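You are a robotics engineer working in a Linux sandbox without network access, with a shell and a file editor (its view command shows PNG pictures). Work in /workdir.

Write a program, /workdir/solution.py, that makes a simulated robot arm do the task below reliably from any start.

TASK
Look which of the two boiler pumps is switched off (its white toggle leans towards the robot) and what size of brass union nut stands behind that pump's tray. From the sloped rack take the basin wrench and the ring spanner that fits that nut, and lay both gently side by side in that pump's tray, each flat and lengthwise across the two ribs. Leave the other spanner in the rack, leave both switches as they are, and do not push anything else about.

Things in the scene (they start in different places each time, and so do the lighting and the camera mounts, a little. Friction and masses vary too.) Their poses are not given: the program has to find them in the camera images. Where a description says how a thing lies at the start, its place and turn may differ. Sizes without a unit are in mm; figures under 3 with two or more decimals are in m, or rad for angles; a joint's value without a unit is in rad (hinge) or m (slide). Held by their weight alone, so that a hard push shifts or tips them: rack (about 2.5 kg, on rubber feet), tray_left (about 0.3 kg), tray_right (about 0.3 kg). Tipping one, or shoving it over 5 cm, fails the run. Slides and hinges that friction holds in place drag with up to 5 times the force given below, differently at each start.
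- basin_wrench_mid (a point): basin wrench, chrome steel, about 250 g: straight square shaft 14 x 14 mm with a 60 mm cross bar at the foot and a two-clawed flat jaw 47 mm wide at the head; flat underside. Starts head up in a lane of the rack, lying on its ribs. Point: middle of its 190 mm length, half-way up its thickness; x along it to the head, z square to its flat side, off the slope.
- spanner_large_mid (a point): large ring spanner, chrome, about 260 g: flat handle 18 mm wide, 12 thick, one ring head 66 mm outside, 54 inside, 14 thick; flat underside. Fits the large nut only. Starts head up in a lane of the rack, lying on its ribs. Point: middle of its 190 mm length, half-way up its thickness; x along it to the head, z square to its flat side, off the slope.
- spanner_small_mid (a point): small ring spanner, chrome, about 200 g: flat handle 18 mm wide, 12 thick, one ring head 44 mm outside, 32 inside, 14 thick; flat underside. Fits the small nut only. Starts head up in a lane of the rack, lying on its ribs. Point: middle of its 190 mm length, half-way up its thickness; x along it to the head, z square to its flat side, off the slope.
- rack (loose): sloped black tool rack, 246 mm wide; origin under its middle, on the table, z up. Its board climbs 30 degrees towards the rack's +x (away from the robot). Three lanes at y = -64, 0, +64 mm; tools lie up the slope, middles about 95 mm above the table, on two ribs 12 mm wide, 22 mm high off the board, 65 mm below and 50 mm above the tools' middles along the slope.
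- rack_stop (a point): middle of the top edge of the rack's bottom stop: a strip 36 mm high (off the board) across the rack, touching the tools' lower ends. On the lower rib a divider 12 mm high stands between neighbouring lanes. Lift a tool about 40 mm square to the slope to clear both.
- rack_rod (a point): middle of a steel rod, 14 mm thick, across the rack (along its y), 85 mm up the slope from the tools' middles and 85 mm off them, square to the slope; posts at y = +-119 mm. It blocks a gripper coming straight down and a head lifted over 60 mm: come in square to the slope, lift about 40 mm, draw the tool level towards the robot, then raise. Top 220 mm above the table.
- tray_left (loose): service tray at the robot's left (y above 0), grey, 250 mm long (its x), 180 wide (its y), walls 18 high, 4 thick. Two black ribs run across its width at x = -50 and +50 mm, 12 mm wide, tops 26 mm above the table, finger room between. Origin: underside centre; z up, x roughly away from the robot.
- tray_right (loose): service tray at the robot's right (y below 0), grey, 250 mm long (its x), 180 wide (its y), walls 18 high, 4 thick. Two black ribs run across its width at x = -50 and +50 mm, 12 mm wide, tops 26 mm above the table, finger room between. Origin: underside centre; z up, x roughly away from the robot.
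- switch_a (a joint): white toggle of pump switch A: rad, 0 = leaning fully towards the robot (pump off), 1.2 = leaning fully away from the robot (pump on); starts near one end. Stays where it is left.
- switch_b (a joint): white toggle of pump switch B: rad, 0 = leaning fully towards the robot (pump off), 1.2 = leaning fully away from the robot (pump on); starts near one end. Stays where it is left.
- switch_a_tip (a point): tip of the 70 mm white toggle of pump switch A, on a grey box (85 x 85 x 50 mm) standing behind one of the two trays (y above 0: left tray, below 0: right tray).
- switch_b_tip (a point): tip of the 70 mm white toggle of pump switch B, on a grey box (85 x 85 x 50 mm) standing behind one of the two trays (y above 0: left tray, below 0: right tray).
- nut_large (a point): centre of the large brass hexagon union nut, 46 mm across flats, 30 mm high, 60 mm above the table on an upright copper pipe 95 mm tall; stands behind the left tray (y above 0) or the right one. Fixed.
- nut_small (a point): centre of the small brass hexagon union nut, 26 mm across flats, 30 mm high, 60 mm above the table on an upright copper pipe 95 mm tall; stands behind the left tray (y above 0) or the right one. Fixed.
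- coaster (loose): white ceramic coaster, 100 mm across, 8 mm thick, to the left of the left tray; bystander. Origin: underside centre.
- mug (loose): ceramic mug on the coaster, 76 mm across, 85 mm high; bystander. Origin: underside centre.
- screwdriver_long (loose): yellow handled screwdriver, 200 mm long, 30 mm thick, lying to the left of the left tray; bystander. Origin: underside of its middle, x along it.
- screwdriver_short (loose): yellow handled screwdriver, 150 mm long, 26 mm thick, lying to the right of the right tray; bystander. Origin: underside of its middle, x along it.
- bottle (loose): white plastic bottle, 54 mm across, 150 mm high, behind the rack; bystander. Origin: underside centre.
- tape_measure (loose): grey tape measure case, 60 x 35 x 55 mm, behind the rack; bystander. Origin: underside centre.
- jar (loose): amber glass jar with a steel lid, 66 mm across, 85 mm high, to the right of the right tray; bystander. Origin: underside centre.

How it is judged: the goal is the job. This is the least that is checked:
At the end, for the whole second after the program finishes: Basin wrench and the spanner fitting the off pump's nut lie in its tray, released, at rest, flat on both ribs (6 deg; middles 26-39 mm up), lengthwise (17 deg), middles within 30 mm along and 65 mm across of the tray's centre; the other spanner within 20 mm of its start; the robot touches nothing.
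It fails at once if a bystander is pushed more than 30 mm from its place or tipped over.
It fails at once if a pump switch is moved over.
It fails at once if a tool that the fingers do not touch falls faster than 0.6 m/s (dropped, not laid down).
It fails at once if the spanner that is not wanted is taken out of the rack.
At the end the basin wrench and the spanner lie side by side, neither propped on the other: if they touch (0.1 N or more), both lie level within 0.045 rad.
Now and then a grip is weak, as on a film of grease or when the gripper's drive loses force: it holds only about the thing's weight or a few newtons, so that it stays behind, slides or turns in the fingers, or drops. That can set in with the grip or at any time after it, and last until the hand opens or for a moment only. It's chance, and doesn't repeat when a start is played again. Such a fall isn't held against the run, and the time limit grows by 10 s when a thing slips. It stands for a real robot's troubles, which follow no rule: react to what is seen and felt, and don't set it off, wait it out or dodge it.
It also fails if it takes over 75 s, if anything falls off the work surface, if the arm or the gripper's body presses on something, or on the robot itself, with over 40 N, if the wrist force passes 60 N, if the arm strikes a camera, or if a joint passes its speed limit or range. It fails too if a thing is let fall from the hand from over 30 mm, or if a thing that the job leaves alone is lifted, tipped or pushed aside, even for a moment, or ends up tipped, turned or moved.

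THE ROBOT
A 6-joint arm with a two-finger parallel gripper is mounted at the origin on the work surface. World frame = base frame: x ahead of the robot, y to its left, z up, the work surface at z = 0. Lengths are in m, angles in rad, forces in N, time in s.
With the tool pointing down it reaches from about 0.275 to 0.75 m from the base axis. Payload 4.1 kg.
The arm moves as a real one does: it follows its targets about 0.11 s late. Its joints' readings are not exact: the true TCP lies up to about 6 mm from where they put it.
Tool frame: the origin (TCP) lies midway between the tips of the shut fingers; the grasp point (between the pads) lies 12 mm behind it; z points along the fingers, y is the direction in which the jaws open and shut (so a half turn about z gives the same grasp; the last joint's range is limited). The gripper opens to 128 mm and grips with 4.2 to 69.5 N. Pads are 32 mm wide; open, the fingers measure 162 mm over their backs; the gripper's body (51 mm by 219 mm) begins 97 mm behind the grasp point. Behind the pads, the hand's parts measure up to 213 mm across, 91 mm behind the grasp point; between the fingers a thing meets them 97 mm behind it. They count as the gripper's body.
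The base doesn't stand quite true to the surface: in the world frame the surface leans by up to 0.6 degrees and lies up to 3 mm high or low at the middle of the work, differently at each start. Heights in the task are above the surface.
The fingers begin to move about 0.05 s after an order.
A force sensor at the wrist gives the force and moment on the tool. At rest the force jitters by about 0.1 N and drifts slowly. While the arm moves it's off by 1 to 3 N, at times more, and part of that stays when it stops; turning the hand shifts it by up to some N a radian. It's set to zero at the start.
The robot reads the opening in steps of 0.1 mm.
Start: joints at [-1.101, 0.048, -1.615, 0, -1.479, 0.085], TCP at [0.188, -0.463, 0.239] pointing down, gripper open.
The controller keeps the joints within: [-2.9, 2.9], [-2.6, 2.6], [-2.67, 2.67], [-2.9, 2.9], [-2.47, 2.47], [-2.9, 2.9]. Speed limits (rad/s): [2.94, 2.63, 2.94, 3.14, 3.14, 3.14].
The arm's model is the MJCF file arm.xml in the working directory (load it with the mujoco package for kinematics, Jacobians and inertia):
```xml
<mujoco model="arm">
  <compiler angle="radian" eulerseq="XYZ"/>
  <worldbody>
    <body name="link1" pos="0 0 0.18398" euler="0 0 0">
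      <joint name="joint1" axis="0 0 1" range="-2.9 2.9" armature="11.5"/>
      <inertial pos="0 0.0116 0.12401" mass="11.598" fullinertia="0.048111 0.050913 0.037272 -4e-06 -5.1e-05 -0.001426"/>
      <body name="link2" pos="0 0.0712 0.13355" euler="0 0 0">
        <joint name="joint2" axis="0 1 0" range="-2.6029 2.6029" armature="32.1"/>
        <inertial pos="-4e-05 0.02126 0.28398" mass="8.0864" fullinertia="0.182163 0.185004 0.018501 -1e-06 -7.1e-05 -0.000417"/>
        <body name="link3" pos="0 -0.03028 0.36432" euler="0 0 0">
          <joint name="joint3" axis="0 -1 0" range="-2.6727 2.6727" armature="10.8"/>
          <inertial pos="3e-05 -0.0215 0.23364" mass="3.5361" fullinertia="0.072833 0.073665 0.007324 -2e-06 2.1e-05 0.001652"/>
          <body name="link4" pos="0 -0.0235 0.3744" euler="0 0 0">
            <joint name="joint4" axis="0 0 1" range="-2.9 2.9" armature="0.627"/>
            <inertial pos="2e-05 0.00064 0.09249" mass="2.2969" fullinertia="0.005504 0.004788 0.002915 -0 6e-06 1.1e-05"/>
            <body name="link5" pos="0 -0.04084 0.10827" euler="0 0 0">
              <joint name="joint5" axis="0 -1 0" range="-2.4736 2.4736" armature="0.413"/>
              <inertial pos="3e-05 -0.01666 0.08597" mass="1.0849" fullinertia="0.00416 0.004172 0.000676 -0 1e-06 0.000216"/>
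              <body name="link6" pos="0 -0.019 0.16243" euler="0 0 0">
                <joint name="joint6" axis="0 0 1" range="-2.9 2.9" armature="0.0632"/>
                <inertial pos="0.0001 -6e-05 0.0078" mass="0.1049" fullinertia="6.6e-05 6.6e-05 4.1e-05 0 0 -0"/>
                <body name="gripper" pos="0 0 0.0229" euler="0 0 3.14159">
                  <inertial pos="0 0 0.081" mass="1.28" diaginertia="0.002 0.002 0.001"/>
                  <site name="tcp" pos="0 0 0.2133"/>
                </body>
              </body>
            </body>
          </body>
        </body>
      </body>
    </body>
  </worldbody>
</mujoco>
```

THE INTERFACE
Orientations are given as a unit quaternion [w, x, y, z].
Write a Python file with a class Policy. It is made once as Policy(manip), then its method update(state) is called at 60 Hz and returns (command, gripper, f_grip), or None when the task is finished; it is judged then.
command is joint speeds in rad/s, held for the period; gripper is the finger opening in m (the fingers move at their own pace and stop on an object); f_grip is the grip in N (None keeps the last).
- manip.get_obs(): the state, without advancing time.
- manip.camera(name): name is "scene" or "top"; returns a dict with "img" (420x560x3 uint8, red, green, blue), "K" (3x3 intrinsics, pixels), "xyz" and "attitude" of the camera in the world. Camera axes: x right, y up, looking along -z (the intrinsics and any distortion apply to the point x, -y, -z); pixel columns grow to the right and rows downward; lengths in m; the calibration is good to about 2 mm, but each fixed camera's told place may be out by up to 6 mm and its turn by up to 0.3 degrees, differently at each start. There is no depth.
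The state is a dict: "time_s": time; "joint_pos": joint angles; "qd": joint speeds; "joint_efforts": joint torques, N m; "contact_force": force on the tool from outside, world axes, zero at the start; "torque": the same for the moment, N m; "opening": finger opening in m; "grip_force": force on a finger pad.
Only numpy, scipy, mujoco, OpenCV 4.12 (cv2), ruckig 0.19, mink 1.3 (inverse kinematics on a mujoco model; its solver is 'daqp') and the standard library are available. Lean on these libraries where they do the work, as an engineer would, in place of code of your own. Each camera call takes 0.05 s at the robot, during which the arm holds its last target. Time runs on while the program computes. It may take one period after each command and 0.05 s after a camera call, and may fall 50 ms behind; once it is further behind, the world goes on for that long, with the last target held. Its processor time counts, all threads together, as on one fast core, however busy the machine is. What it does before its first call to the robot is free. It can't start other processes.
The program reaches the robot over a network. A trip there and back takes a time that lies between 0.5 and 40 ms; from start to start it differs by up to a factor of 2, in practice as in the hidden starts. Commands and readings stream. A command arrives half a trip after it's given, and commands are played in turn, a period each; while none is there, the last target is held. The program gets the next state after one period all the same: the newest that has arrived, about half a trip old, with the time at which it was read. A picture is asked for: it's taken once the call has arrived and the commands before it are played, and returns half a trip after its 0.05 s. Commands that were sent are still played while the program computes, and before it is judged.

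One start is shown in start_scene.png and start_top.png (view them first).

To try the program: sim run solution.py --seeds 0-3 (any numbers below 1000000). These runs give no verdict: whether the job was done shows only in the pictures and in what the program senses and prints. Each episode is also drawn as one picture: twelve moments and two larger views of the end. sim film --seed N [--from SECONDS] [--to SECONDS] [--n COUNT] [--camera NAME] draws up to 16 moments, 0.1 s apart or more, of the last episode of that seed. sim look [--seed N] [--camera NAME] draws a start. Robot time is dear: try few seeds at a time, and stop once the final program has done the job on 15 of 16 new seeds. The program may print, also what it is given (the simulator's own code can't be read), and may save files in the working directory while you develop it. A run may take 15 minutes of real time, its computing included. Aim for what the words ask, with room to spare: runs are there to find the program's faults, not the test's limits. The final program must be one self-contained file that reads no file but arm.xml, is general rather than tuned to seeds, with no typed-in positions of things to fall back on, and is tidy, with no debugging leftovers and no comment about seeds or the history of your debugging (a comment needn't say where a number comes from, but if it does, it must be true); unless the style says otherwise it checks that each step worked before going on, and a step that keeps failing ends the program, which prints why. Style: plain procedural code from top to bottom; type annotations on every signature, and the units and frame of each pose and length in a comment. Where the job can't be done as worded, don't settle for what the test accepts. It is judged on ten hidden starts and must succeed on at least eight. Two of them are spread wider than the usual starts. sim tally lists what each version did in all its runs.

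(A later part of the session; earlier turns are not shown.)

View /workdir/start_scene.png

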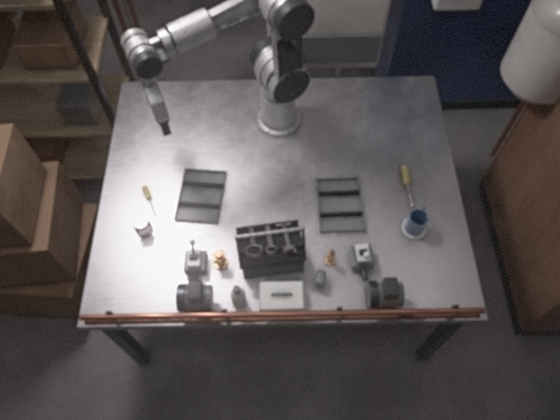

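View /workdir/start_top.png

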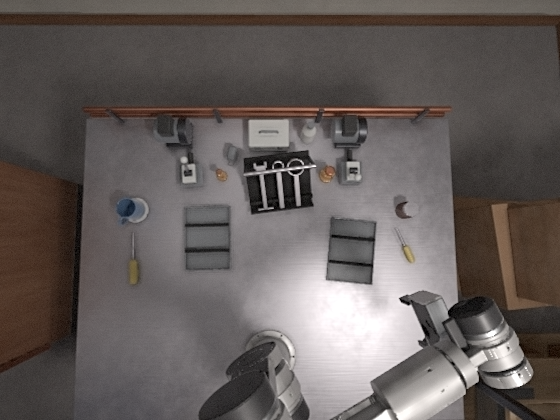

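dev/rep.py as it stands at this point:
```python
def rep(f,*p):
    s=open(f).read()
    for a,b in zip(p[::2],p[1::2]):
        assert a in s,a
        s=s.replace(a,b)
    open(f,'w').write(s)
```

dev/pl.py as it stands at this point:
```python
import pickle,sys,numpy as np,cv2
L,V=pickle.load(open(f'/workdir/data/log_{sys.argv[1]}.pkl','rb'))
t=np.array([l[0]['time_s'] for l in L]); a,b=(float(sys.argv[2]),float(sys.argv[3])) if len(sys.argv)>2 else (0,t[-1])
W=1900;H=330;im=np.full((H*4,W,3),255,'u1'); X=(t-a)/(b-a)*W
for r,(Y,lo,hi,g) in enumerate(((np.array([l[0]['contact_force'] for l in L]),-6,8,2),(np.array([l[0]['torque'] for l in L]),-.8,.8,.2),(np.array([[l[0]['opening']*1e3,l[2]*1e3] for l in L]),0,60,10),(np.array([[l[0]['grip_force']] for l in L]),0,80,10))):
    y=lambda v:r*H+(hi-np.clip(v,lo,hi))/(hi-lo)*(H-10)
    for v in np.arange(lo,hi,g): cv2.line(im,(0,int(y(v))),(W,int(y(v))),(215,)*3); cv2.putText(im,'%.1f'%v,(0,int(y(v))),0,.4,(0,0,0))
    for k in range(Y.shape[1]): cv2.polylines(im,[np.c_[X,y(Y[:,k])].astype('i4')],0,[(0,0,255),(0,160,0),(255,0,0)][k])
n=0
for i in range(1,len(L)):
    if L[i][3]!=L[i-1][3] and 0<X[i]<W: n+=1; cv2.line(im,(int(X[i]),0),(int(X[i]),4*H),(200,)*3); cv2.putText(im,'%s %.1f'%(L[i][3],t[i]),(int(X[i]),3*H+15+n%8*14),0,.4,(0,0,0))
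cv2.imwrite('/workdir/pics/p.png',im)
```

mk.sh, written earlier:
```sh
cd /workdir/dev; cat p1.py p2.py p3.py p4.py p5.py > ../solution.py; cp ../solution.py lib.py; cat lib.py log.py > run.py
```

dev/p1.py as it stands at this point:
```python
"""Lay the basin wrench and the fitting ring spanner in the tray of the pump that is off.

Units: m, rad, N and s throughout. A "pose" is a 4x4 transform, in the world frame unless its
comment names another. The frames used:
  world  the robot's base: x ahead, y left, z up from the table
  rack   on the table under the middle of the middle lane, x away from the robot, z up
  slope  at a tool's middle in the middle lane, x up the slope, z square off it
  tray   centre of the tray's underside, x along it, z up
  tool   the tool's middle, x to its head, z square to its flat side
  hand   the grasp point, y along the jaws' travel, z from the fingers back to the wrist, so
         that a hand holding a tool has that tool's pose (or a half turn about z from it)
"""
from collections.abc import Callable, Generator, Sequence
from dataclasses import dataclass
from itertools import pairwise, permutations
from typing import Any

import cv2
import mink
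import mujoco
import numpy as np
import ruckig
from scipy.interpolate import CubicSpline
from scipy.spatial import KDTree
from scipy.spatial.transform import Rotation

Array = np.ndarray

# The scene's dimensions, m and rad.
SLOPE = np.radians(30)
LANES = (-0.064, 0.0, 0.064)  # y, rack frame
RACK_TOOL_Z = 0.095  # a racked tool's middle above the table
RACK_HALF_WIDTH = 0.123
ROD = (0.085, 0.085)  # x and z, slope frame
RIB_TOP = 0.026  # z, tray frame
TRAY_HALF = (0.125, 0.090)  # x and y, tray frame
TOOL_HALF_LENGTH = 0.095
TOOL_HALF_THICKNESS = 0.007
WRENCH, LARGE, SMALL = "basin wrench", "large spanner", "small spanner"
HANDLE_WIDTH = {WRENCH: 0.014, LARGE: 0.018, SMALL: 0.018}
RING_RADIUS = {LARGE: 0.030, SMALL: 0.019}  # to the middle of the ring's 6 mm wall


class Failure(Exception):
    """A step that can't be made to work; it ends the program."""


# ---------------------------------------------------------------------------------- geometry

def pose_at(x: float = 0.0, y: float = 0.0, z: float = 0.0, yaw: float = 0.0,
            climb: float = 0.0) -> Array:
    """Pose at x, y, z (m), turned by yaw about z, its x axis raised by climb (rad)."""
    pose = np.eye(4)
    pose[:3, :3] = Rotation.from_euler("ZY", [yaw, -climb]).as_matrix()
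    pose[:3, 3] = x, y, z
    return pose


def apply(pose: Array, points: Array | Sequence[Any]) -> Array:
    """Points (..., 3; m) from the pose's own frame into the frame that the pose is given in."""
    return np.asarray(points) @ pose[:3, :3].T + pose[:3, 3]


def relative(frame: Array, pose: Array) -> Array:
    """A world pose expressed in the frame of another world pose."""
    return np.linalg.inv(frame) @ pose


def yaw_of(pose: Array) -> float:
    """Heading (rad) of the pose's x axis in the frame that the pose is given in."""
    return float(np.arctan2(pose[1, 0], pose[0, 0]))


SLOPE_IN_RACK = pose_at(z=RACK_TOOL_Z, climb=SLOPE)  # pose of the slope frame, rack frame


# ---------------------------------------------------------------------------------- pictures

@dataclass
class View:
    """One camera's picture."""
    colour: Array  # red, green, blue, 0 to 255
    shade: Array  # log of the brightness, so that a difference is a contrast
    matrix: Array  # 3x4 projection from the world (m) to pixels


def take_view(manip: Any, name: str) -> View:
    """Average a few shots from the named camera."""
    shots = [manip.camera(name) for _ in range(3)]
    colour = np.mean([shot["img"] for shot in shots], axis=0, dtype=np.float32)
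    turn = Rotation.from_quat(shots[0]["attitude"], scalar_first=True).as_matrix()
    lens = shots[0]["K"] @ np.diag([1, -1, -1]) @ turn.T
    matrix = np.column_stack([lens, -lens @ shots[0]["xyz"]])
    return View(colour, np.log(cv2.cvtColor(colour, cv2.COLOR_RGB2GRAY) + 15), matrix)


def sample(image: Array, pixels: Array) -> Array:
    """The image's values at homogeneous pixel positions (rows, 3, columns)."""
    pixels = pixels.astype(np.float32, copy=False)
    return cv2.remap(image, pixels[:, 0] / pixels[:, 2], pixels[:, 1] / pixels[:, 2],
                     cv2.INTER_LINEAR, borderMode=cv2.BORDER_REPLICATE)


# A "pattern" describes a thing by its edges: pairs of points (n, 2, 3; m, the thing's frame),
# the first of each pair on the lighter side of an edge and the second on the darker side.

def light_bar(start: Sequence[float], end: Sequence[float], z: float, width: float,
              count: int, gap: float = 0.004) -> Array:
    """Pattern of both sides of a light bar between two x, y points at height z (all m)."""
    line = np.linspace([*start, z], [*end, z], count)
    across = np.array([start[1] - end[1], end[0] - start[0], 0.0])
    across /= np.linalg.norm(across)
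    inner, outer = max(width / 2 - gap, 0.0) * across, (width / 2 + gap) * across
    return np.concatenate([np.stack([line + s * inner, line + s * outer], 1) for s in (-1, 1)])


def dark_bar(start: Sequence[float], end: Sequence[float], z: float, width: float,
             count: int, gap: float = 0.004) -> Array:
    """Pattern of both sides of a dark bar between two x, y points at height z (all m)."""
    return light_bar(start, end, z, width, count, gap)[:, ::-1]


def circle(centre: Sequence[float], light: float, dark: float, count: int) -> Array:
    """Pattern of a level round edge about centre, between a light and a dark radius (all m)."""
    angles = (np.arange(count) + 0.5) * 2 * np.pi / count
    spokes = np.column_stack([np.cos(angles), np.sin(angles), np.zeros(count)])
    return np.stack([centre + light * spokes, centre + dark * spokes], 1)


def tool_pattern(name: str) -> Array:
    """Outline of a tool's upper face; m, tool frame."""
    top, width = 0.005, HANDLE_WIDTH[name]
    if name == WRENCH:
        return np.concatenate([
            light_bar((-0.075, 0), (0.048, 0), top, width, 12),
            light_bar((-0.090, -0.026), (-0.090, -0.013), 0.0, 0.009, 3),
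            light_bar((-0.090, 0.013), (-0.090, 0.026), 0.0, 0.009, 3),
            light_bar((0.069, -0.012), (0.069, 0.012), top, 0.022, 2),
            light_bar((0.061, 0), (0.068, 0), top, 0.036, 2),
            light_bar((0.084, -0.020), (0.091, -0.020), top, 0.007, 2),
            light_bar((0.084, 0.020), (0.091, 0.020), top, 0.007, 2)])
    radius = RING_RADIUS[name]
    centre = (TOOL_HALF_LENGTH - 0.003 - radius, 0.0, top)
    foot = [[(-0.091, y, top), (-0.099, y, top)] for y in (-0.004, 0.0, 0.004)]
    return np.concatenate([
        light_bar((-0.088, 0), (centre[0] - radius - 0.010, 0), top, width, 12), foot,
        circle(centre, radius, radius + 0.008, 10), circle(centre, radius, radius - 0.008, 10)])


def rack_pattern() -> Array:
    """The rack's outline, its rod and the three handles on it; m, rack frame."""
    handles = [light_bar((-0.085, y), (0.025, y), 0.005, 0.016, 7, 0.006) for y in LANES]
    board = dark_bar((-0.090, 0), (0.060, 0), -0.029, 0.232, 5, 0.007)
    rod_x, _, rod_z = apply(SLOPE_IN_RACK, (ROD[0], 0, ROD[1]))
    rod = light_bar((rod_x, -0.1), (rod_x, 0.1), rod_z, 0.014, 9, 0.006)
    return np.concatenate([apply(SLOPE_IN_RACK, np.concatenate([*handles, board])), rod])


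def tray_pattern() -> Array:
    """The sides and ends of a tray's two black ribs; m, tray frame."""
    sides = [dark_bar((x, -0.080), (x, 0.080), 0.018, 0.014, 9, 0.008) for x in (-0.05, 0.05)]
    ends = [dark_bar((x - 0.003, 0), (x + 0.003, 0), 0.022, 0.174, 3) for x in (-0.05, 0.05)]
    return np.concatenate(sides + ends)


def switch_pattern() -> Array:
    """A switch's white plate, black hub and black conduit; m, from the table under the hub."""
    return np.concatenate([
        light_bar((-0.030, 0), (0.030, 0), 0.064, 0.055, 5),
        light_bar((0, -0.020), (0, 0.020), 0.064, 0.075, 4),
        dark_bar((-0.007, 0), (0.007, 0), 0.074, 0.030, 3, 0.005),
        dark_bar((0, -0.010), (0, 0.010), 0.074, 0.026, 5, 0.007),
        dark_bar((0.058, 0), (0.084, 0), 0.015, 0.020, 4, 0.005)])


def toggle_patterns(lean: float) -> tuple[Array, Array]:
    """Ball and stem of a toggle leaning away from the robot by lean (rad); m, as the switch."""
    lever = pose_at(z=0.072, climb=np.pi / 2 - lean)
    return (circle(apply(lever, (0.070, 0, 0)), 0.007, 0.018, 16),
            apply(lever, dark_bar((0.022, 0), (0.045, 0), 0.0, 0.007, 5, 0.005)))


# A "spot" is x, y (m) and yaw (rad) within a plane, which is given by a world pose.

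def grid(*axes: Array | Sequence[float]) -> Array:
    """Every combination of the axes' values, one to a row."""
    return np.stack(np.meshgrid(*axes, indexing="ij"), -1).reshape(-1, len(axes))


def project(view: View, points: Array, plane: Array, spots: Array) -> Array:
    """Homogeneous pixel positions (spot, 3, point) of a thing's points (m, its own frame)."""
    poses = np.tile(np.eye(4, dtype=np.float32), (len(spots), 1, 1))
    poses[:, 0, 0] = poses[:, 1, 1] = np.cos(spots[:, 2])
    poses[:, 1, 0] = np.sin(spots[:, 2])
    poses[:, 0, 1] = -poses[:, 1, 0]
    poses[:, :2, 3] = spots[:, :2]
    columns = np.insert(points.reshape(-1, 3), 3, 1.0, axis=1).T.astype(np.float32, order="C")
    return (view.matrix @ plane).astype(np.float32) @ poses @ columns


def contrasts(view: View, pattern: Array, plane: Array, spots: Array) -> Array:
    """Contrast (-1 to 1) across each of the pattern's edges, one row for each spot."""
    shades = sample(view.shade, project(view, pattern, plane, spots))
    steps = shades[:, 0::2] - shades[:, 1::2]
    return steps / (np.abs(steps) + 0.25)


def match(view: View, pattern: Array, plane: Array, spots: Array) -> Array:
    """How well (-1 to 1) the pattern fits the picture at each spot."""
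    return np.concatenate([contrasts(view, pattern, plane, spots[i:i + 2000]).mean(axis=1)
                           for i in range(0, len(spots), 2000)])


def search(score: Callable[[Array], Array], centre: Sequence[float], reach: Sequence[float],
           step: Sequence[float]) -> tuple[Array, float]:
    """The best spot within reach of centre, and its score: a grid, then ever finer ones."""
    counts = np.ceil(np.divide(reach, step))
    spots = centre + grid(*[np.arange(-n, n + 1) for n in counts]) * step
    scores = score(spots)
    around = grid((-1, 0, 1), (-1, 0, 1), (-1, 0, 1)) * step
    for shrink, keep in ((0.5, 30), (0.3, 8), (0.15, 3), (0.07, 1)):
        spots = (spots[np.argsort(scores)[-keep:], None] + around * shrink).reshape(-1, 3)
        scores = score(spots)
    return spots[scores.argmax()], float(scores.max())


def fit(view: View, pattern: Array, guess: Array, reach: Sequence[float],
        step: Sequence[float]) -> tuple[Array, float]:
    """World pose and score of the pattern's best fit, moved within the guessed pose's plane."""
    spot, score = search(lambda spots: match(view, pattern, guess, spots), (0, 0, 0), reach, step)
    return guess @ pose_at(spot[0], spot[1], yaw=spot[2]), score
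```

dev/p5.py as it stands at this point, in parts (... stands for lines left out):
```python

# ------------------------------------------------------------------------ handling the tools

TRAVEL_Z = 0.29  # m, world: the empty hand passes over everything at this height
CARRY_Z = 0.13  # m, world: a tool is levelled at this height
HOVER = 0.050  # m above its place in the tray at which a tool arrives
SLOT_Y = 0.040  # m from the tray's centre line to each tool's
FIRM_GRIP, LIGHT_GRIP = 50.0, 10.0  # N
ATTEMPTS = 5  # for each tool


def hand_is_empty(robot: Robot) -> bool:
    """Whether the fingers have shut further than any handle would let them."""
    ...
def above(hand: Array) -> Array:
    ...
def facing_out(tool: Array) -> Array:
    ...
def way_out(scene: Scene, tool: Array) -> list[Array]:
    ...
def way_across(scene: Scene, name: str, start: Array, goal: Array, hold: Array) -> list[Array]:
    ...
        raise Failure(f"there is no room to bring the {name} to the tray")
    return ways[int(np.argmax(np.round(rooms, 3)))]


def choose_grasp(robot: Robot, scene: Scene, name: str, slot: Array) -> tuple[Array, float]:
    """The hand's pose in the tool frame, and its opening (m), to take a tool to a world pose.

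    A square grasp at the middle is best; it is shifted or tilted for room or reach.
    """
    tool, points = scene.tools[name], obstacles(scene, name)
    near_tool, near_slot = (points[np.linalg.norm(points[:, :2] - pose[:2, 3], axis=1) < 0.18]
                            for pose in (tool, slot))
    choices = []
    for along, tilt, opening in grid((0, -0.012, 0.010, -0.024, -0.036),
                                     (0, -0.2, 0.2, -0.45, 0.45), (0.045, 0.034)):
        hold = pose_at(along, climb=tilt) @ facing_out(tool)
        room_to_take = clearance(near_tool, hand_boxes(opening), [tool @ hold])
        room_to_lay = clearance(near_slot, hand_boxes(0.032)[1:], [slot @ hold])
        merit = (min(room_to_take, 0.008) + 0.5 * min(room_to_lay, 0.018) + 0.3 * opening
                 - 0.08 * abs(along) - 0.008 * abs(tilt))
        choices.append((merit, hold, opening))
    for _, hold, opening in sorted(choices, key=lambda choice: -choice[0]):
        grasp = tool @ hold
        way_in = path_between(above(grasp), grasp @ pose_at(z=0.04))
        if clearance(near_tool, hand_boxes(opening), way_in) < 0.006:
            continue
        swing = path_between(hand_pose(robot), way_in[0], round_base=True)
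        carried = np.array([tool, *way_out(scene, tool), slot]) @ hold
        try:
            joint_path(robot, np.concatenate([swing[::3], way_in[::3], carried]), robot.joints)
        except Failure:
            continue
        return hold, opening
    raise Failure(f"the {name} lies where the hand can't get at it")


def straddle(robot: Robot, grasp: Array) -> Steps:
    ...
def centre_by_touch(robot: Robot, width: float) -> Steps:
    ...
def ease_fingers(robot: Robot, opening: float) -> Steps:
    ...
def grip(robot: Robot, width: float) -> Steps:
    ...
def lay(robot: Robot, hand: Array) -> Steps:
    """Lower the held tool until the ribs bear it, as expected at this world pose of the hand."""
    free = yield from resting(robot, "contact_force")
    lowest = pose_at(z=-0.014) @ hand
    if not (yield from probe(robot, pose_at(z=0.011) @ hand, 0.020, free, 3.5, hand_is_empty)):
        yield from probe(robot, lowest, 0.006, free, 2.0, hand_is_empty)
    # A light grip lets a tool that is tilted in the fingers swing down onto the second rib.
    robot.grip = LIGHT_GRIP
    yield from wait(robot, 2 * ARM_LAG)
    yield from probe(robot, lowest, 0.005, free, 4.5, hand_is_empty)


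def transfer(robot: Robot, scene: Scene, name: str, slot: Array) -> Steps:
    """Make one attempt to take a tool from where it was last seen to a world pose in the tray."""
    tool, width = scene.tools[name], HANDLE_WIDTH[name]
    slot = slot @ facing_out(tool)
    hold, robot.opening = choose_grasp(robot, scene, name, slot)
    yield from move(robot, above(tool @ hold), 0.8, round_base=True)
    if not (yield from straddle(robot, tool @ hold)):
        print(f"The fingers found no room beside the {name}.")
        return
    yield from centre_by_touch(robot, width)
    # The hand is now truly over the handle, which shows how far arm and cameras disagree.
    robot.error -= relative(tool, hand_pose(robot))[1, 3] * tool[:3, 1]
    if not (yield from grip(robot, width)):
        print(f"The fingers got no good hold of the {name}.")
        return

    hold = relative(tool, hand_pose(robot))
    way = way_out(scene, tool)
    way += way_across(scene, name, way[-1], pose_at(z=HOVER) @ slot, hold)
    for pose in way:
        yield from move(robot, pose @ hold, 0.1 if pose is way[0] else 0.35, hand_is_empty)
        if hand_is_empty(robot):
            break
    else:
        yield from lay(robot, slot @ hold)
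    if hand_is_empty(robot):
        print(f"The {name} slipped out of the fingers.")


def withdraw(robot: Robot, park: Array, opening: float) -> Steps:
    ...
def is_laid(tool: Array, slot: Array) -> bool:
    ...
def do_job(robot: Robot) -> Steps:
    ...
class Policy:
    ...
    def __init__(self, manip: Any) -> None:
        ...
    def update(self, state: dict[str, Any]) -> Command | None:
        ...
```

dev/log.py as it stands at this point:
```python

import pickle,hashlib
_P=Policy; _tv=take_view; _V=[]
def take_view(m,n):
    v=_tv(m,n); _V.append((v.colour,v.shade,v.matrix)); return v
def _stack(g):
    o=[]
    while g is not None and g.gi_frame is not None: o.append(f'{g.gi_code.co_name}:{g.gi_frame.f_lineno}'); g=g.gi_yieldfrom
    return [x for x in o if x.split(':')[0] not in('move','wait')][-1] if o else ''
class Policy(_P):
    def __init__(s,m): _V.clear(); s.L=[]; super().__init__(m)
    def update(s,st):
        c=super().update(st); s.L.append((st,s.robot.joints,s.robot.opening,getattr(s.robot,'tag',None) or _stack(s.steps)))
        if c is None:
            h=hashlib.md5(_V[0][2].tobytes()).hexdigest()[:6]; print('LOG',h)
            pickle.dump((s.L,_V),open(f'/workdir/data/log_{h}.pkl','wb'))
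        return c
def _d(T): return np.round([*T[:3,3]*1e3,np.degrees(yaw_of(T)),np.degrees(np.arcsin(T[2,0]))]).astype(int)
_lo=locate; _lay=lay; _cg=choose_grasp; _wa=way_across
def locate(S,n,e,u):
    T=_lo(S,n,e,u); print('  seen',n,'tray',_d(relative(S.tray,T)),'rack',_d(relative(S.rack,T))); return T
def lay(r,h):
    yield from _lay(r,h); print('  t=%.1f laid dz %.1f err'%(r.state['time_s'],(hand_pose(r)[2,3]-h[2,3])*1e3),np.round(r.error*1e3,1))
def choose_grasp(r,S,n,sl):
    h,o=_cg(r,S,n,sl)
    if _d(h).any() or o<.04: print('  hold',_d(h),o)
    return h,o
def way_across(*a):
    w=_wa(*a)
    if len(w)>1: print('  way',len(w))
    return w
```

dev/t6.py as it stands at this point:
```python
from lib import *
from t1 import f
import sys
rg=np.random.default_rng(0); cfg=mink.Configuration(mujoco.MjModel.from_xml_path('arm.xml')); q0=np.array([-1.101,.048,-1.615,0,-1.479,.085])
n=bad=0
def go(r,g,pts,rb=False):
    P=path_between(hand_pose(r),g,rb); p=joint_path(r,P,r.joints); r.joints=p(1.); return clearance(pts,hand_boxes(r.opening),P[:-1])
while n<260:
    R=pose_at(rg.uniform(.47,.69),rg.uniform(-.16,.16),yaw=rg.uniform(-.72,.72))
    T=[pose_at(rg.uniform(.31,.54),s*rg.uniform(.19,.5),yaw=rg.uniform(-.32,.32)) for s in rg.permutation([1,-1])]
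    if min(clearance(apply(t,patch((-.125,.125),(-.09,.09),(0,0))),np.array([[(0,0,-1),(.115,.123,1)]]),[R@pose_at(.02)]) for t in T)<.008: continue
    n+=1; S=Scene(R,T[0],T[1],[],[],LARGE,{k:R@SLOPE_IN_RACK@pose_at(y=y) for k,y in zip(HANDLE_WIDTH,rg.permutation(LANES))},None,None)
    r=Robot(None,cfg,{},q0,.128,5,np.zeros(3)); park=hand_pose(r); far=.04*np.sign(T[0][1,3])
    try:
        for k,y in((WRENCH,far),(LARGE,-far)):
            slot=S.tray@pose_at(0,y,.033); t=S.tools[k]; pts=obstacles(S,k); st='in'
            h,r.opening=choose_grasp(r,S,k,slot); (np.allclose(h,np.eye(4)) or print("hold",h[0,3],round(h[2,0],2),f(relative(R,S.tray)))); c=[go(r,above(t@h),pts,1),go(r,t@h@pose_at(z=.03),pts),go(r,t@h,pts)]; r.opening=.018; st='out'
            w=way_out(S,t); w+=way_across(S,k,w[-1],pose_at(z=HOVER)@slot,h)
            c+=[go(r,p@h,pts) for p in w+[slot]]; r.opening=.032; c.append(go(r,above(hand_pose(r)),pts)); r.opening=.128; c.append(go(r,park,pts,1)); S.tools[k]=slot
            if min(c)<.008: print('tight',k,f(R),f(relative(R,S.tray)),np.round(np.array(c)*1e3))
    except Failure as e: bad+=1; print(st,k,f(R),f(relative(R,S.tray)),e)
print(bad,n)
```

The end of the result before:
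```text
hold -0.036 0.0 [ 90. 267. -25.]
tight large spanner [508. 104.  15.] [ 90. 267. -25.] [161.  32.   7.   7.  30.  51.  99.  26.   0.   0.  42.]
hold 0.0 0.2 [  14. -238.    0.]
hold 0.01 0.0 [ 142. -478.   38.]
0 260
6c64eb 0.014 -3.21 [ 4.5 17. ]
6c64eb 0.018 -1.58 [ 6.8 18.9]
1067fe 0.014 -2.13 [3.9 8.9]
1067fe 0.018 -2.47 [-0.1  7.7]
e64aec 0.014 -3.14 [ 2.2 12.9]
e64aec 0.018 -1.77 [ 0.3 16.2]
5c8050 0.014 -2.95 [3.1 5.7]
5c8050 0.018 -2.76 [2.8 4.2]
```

```bash
cd /workdir/dev; python - <<'E'
import pickle,numpy as np
for h in('6c64eb','1067fe','e64aec','5c8050','ebc183','4a2f88','f10603'):
    L,V=pickle.load(open(f'/workdir/data/log_{h}.pkl','rb'))
    for i in range(1,len(L)):
        if L[i][3].startswith('lay') and not L[i-1][3].startswith('lay'):
            j=next(k for k in range(i,len(L)) if L[k][3].startswith('withdraw'))
            m=lambda a,b,k:np.median([l[0][k] for l in L[a:b]],0)
            print(h,round(L[i][0]['opening'],3),(m(i-90,i-15,'torque')*1e3).round(),(m(j+10,j+40,'torque')*1e3).round())
E
grep -c . ../solution.py; grep -n "look_again\|facing_out" ../solution.py
```

```text
6c64eb 0.014 [20. 37.  1.] [  6. -17.   2.]
6c64eb 0.018 [15. 11.  3.] [  4. -20.   2.]
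1067fe 0.014 [-9. 24.  8.] [-21.  -0.   8.]
1067fe 0.018 [-12.  20.   8.] [-16.  -3.   7.]
e64aec 0.014 [  9.  51. -13.] [  2.  13. -14.]
e64aec 0.018 [  6.  37. -13.] [  8.   7. -13.]
5c8050 0.014 [18. 11. -0.] [ 9. -5. -1.]
5c8050 0.018 [16.  7.  0.] [10. -6.  0.]
745
516:def look_again(manip: Any, scene: Scene, name: str, empty: dict[str, list[View]]) -> None:
697:def facing_out(tool: Array) -> Array:
744:        hold = pose_at(along, climb=tilt) @ facing_out(tool)
836:    slot = slot @ facing_out(tool)
903:        look_again(robot.manip, scene, name, empty)
```

```bash
cd /workdir/dev; python - <<'E'
from rep import rep
rep('p1.py',"RING_RADIUS =","GRIP_X = {WRENCH: 0.007, LARGE: 0.003, SMALL: 0.005}  # tool frame, near where each balances\nRING_RADIUS =")
rep('p5.py',"A square grasp at the middle is best; it is shifted or tilted for room or reach.","A square grasp where the tool balances is best; it is shifted or tilted for room or reach.",
"grid((0, -0.012, 0.010, -0.024, -0.036),","grid((0, -0.012, -0.024, -0.036),","pose_at(along, climb=tilt)","pose_at(GRIP_X[name] + along, climb=tilt)",
"        choices.append((merit, hold, opening))","        if room_to_lay > 0.002:\n            choices.append((merit, hold, opening))")
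E
sh mk.sh
cat > inj2.py <<'E'

_tr=transfer; _I={}
def transfer(r,S,n,slot):
    first=n not in _I; _I[n]=1; k=None; keep=GRIP_X[n]
    rg=np.random.default_rng(int(S.tools[n][0,3]*1e6)); dist=rg.uniform(.12,.27)
    if first and n!=WRENCH: GRIP_X[n]=-.015
    for c in _tr(r,S,n,slot):
        GRIP_X[n]=keep
        if first and k is None and r.grip==FIRM_GRIP and np.linalg.norm(hand_pose(r)[:2,3]-slot[:2,3])<dist:
            k=0; print('  INJECT',n,'t=%.1f'%r.state['time_s'])
        if k is not None:
            k+=1
            if n==WRENCH and k<12: c=(c[0],.024,c[2])
            if n!=WRENCH and k<25: c=(c[0],c[1],4.2)
        yield c
_rs=read_scene
def read_scene(m): _I.clear(); return _rs(m)
E
cat run.py inj2.py > runi.py; cd ..; sim run dev/runi.py --seeds 18-22; sim tally | tail -2
```

```text
seed 18: stopped at 75.00 s: out of time (75.0 s, 7.22 s of it while the program computed)
  peaks (forces smoothed over 0.04 s; joint_speed as a share of its limit): {'wrist_N': 12.28, 'joint_speed': 0.55}
  printed:
    The right pump is off; its nut takes the large spanner.
      hold [7 0 0 0 0] 0.045
      way 2
      INJECT basin wrench t=10.5
    The basin wrench slipped out of the fingers.
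      seen basin wrench tray [-38 194  36 -11  18] rack [-143 -168   36   30   18]
      hold [7 0 0 0 0] 0.045
      t=29.2 laid dz 1.5 err [ 4.   8.8 -0. ]
      seen basin wrench tray [ -3 -37  33   0   0] rack [  34 -320   33   41    0]
      hold [-15   0   0   0   0] 0.045
      way 2
      INJECT large spanner t=44.5
      t=53.7 laid dz 9.3 err [ 2.6  6.6 -0. ]
      seen basin wrench tray [ 32 -39  33 -16   0] rack [  62 -299   33   25    0]
      seen large spanner tray [ 2 44 33  3  0] rack [ -15 -256   33   44    0]
      hold [-29   0   0   0   0] 0.045
      t=71.5 laid dz 7.8 err [ 3.4 11.4 -0. ]
      seen large spanner tray [-2 37 33  3  0] rack [ -13 -263   33   44    0]
      seen basin wrench tray [ -3 -45  33   0   0] rack [  39 -327   33   41    0]
    The basin wrench and the large spanner lie in the tray.
    LOG 5b4e92
seed 19: ran (55.52 s, 4.2 s of it while the program computed)
  peaks (forces smoothed over 0.04 s; joint_speed as a share of its limit): {'wrist_N': 34.28, 'joint_speed': 0.56}
  printed:
    The left pump is off; its nut takes the small spanner.
      hold [7 0 0 0 0] 0.045
      INJECT basin wrench t=10.6
    The basin wrench slipped out of the fingers.
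      seen basin wrench tray [   5 -133    7    3    0] rack [-192  248    7   13    0]
      hold [7 0 0 0 0] 0.034
      t=30.2 laid dz 1.7 err [ 0.8  4.5 -0. ]
      seen basin wrench tray [-5 40 33  0  0] rack [-233  416   33   10    0]
      hold [-15   0   0   0   0] 0.045
      INJECT small spanner t=45.2
      t=49.6 laid dz 7.3 err [ 1.   5.6 -0. ]
      seen small spanner tray [ -3 -42  33   0   0] rack [-216  336   33   10    0]
    The basin wrench and the small spanner lie in the tray.
    LOG 4bcff6
seed 20: ran (56.88 s, 2.96 s of it while the program computed)
  peaks (forces smoothed over 0.04 s; joint_speed as a share of its limit): {'wrist_N': 8.94, 'joint_speed': 0.56}
  printed:
    The left pump is off; its nut takes the small spanner.
      hold [7 0 0 0 0] 0.045
    The grip is weak; gripping again.
      INJECT basin wrench t=11.5
    The basin wrench slipped out of the fingers.
      seen basin wrench tray [-18 -72  33  -6   0] rack [-128  230   33   -2    0]
      hold [7 0 0 0 0] 0.045
      t=30.1 laid dz -0.1 err [ 0.5 -3.4 -0. ]
      seen basin wrench tray [-1 40 33  0  0] rack [-118  343   33    3    0]
      hold [-15   0   0   0   0] 0.045
    The grip is weak; gripping again.
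      INJECT small spanner t=45.3
      t=51.1 laid dz -1.4 err [ 0.2 -1.6 -0. ]
      seen small spanner tray [ -4 -42  33   0   0] rack [-116  261   33    4    0]
    The basin wrench and the small spanner lie in the tray.
    LOG 1706ab
seed 21: stopped at 85.00 s: out of time (85.0 s, 3.59 s of it while the program computed)
  peaks (forces smoothed over 0.04 s; joint_speed as a share of its limit): {'wrist_N': 17.47, 'joint_speed': 0.53}
  printed:
    The left pump is off; its nut takes the large spanner.
      hold [7 0 0 0 0] 0.045
      INJECT basin wrench t=11.0
    The basin wrench slipped out of the fingers.
      seen basin wrench tray [ 18 -45  33   3   0] rack [-130  369   33  -11    0]
      hold [-5  0  0  0  0] 0.045
      t=29.7 laid dz 0.6 err [-0.6  4.7  0. ]
      seen basin wrench tray [-5 41 33 -2  0] rack [-132  458   33  -16    0]
      hold [-15   0   0   0   0] 0.045
      INJECT large spanner t=43.8
      t=52.0 laid dz -12.6 err [-0.7  6.6  0. ]
      seen basin wrench tray [ -53  -45   33 -180    0] rack [-199  386   33  166    0]
      seen large spanner tray [  1 -49  47   0   0] rack [-148  369   47  -14    0]
      hold [3 0 0 0 0] 0.045
      t=69.2 laid dz 13.4 err [-1.5  2.6  0. ]
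      seen basin wrench tray [-37  25  33 179   0] rack [-167  450   33  165    0]
      seen large spanner tray [ -3 -35  33   0   0] rack [-149  383   33  -14    0]
      hold [-17   0   0 180   0] 0.045
seed 22: ran (50.1 s, 3.08 s of it while the program computed)
  peaks (forces smoothed over 0.04 s; joint_speed as a share of its limit): {'wrist_N': 15.44, 'joint_speed': 0.56}
  printed:
    The right pump is off; its nut takes the small spanner.
      hold [7 0 0 0 0] 0.045
      INJECT basin wrench t=9.9
    The basin wrench slipped out of the fingers.
      seen basin wrench tray [-29 138  17  15  -6] rack [-222 -116   17  -30   -6]
      hold [7 0 0 0 0] 0.045
      t=26.6 laid dz 9.7 err [-3.4  5.6 -0. ]
      seen basin wrench tray [  0 -43  33  -1   0] rack [-328 -266   33  -45    0]
      hold [-15   0   0   0   0] 0.045
      INJECT small spanner t=39.6
      t=45.1 laid dz 2.0 err [-3.2  5.3 -0. ]
      seen small spanner tray [ 0 38 33 -1  0] rack [-271 -208   33  -45    0]
    The basin wrench and the small spanner lie in the tray.
    LOG ee6d2a
seed 18 drawn, picture: /workdir/pics/film_49_18.png
seed 19 drawn, picture: /workdir/pics/film_49_19.png
seed 20 drawn, picture: /workdir/pics/film_49_20.png
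seed 21 drawn, picture: /workdir/pics/film_49_21.png
seed 22 drawn, picture: /workdir/pics/film_49_22.png
5 run
version 7, dev/runi.py: 5 runs, on seeds 18-22; peak wrist force 34 N, highest fall 91 mm, largest shift of a thing to be left alone 0 mm
The program as it stands hasn't run.
```

```bash
cd /workdir; sim film --seed 21 --from 43.6 --to 52 --n 12 --camera scene; cd dev; python pl.py 5b4e92 42 56; ls -t ../pics | head -3; cp "../pics/$(ls -t ../pics | grep -v '^p.png' | head -1)" ../pics/f.png
```

View /workdir/pics/f.png

View /workdir/pics/film_49_21.png

View /workdir/pics/p.png

```text
picture: /workdir/pics/part_0_21.png
p.png
part_0_21.png
film_49_22.png
```

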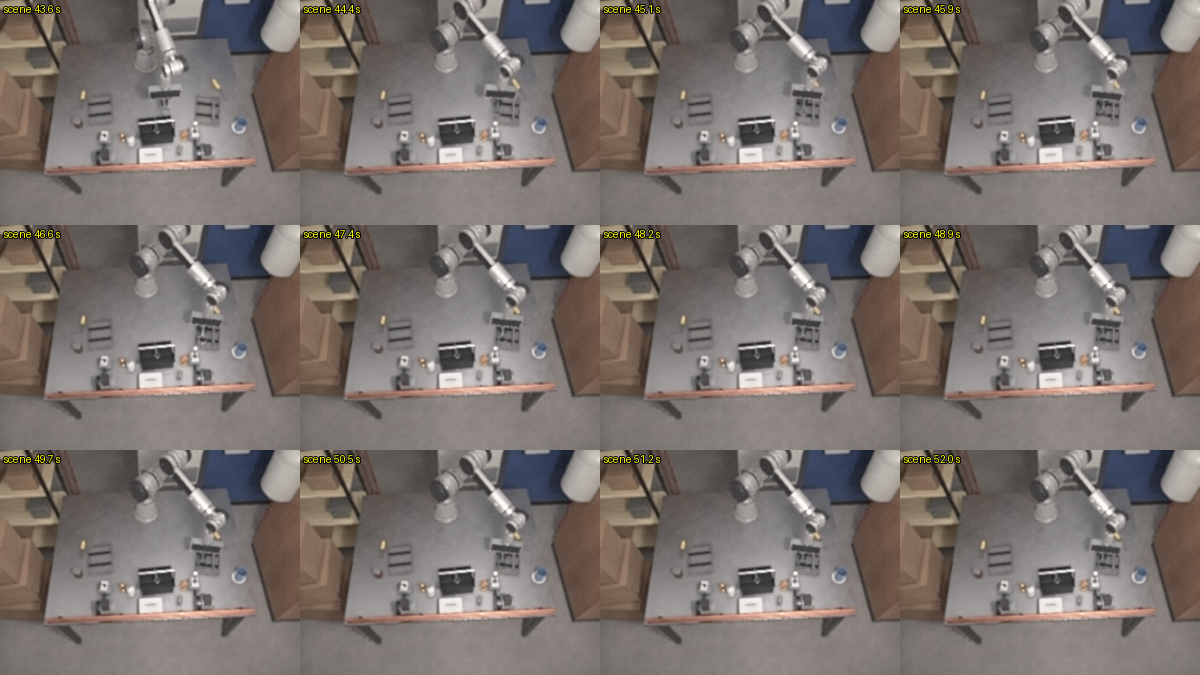

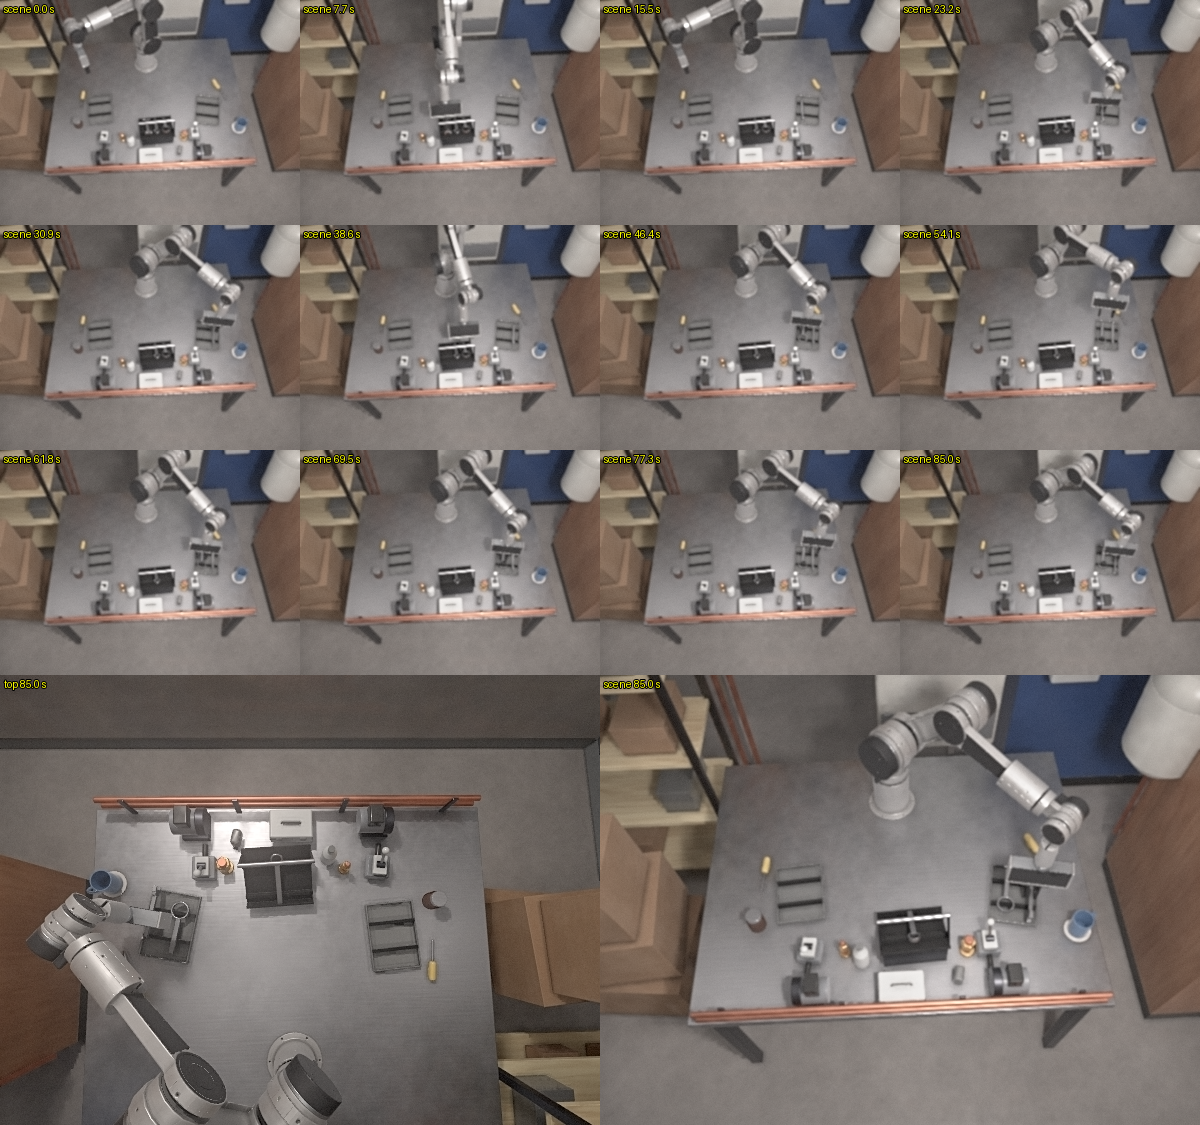

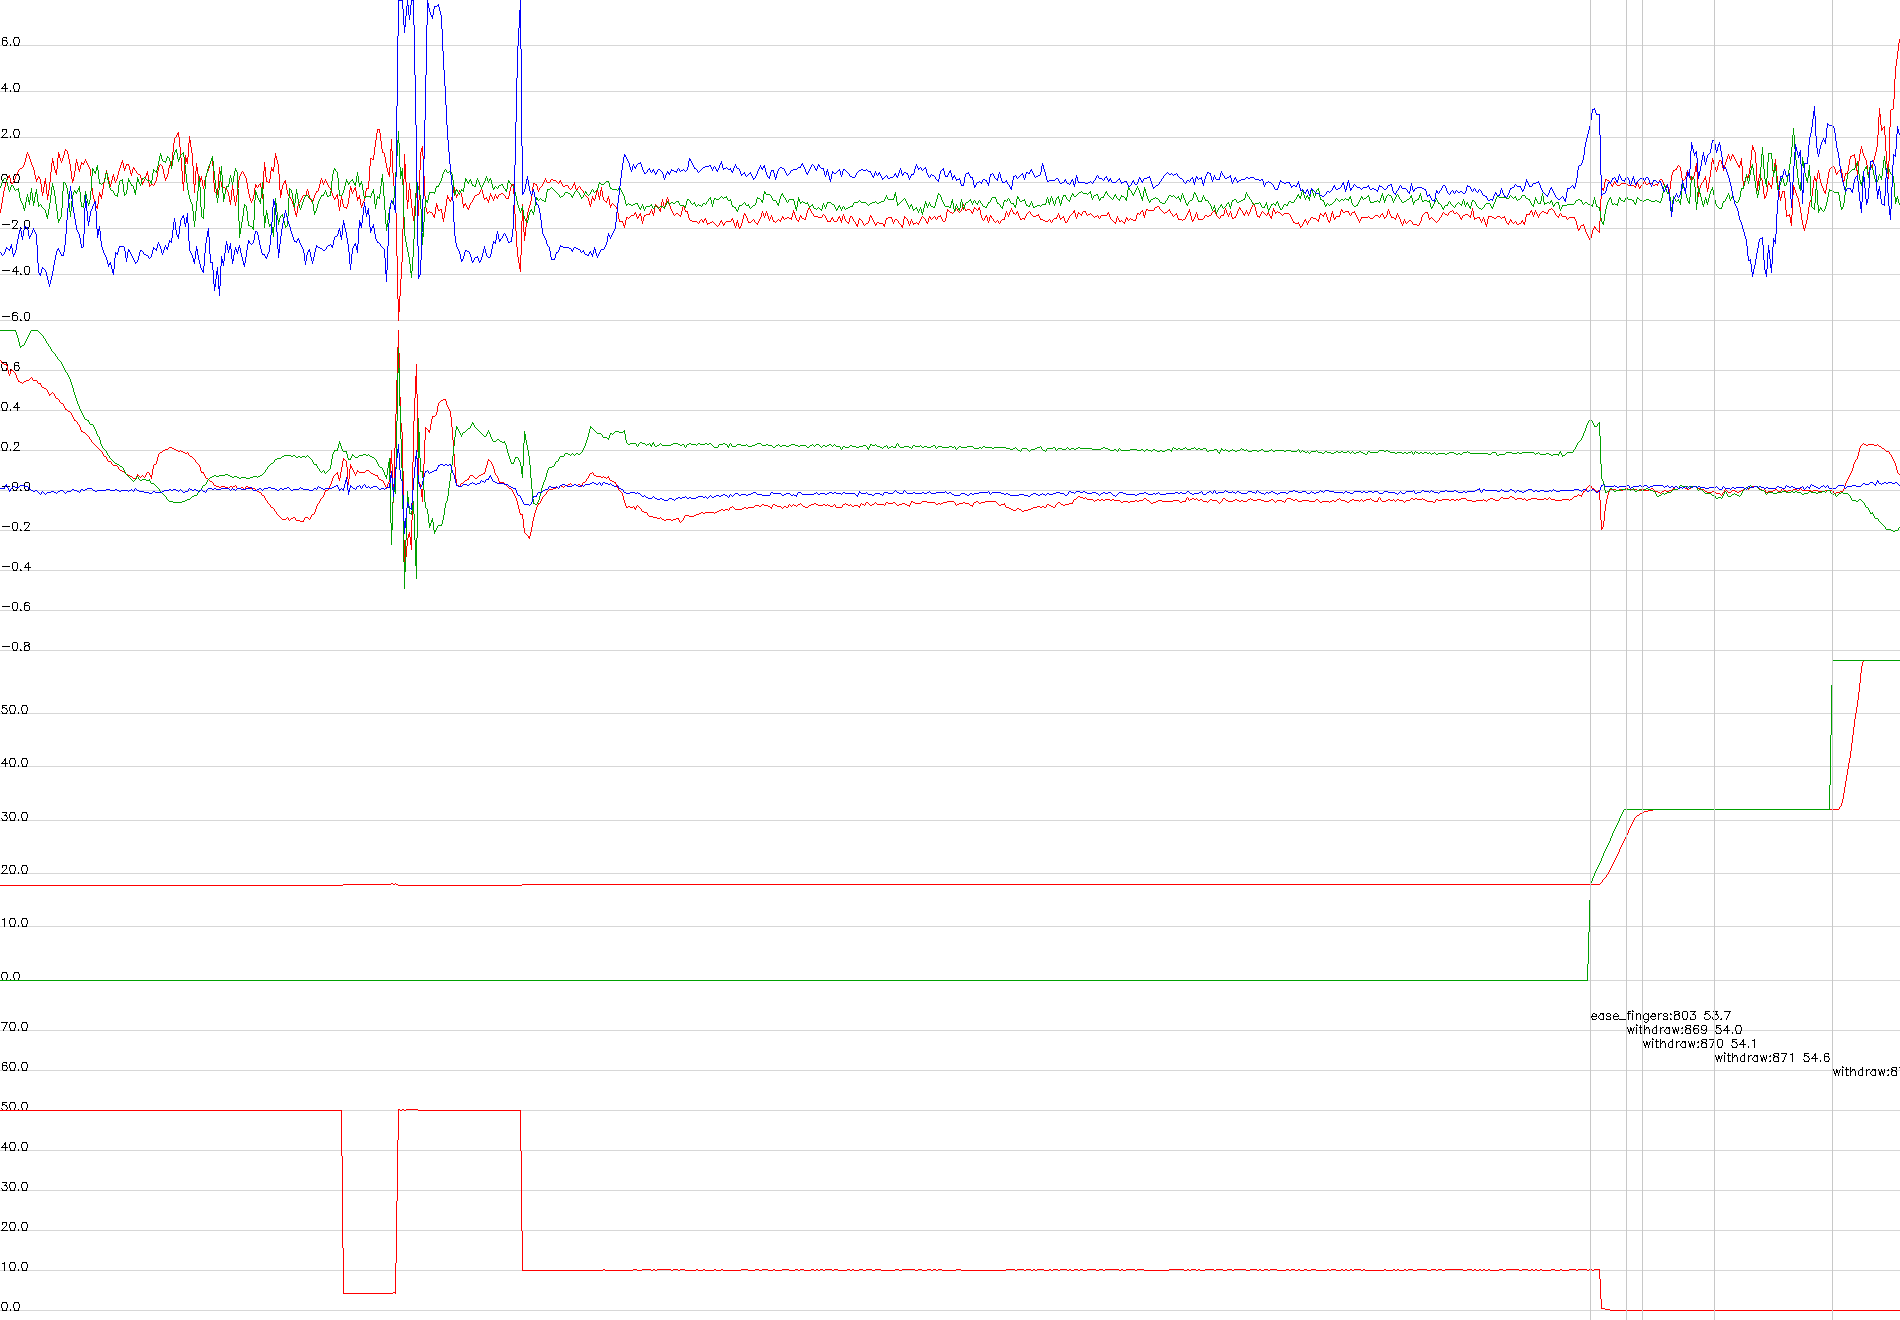

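```bash
cd /workdir/dev; python - <<'E'
from rep import rep
rep('log.py',"        if c is None:\n","        if c is None or (st['time_s']>74 and len(s.L)%500==0):\n","    if _d(h).any() or o<.04","    if _d(pose_at(-GRIP_X[n])@h).any() or o<.04")
rep('p5.py',"CARRY_Z = 0.13  # m, world: a tool is levelled at this height\nHOVER = 0.050  # m above its place in the tray at which a tool arrives\n",
"CARRY_Z = 0.14  # m, world: a tool clears the trays even if it swings down in the fingers\n",
"pose_at(z=HOVER) @ slot","pose_at(z=CARRY_Z - slot[2, 3]) @ slot",
'''    if not (yield from probe(robot, pose_at(z=0.011) @ hand, 0.020, free, 3.5, hand_is_empty)):
        yield from probe(robot, lowest, 0.006, free, 2.0, hand_is_empty)
''','''    # Ever slower: height (m) over the expected pose, speed (m/s), force (N) that means a touch.
    for height, speed, limit in ((0.032, 0.080, 5.0), (0.011, 0.022, 3.5), (-0.014, 0.007, 2.0)):
        if (yield from probe(robot, pose_at(z=height) @ hand, speed, free, limit, hand_is_empty)):
            break
''',"    lowest = pose_at(z=-0.014) @ hand\n","",
"    yield from probe(robot, lowest, 0.005, free, 4.5, hand_is_empty)\n",'''    if hand_pose(robot)[2, 3] > hand[2, 3] + 0.022:
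        yield from probe(robot, pose_at(z=0.020) @ hand, 0.025, free, 12.0, hand_is_empty)
    yield from probe(robot, pose_at(z=-0.016) @ hand, 0.006, free, 4.5, hand_is_empty)
''')
rep('t6.py','pose_at(z=HOVER)','pose_at(z=CARRY_Z-.033)')
E
sh mk.sh; cd ..; sim run dev/run.py --seeds 21 | tee dev/o.txt; cd dev; cat > sh2.py <<'E'
import lib,pickle,sys,u,io,contextlib
from lib import *
ims=[]
for h in sys.argv[1:]:
    L,V=pickle.load(open(f'/workdir/data/log_{h}.pkl','rb')); it=iter(V); lib.take_view=lambda m,n:View(*next(it))
    with contextlib.redirect_stdout(io.StringIO()): S=read_scene(None)
    for a in it:
        for v in agree(View(*a),View(*next(it)),S.offset):
            X,Y=np.meshgrid(np.linspace(.17,-.17,340),np.linspace(.15,-.15,300),indexing='ij'); ims.append(1.4*sample(v.colour,v.matrix@S.tray@np.stack([X,Y,X*0+.036,X*0+1],1)))
u.save(ims,6)
E
python sh2.py 5b4e92 $(awk '/LOG/{print $2}' o.txt | head -1)
```

View /workdir/pics/v.png

```text
seed 21: ran (41.76 s, 1.0 s of it while the program computed)
  peaks (forces smoothed over 0.04 s; joint_speed as a share of its limit): {'wrist_N': 8.78, 'joint_speed': 0.52}
  printed:
    The left pump is off; its nut takes the large spanner.
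      t=16.3 laid dz -3.0 err [-0.3  6.8  0. ]
      seen basin wrench tray [ 2 41 33  0  0] rack [-125  456   33  -14    0]
      t=36.0 laid dz -2.7 err [-0.3  6.4  0. ]
      seen large spanner tray [  1 -40  33   0   0] rack [-146  378   33  -14    0]
    The basin wrench and the large spanner lie in the tray.
    LOG 48a0c6
seed 21 drawn, picture: /workdir/pics/film_50_21.png
1 run
```

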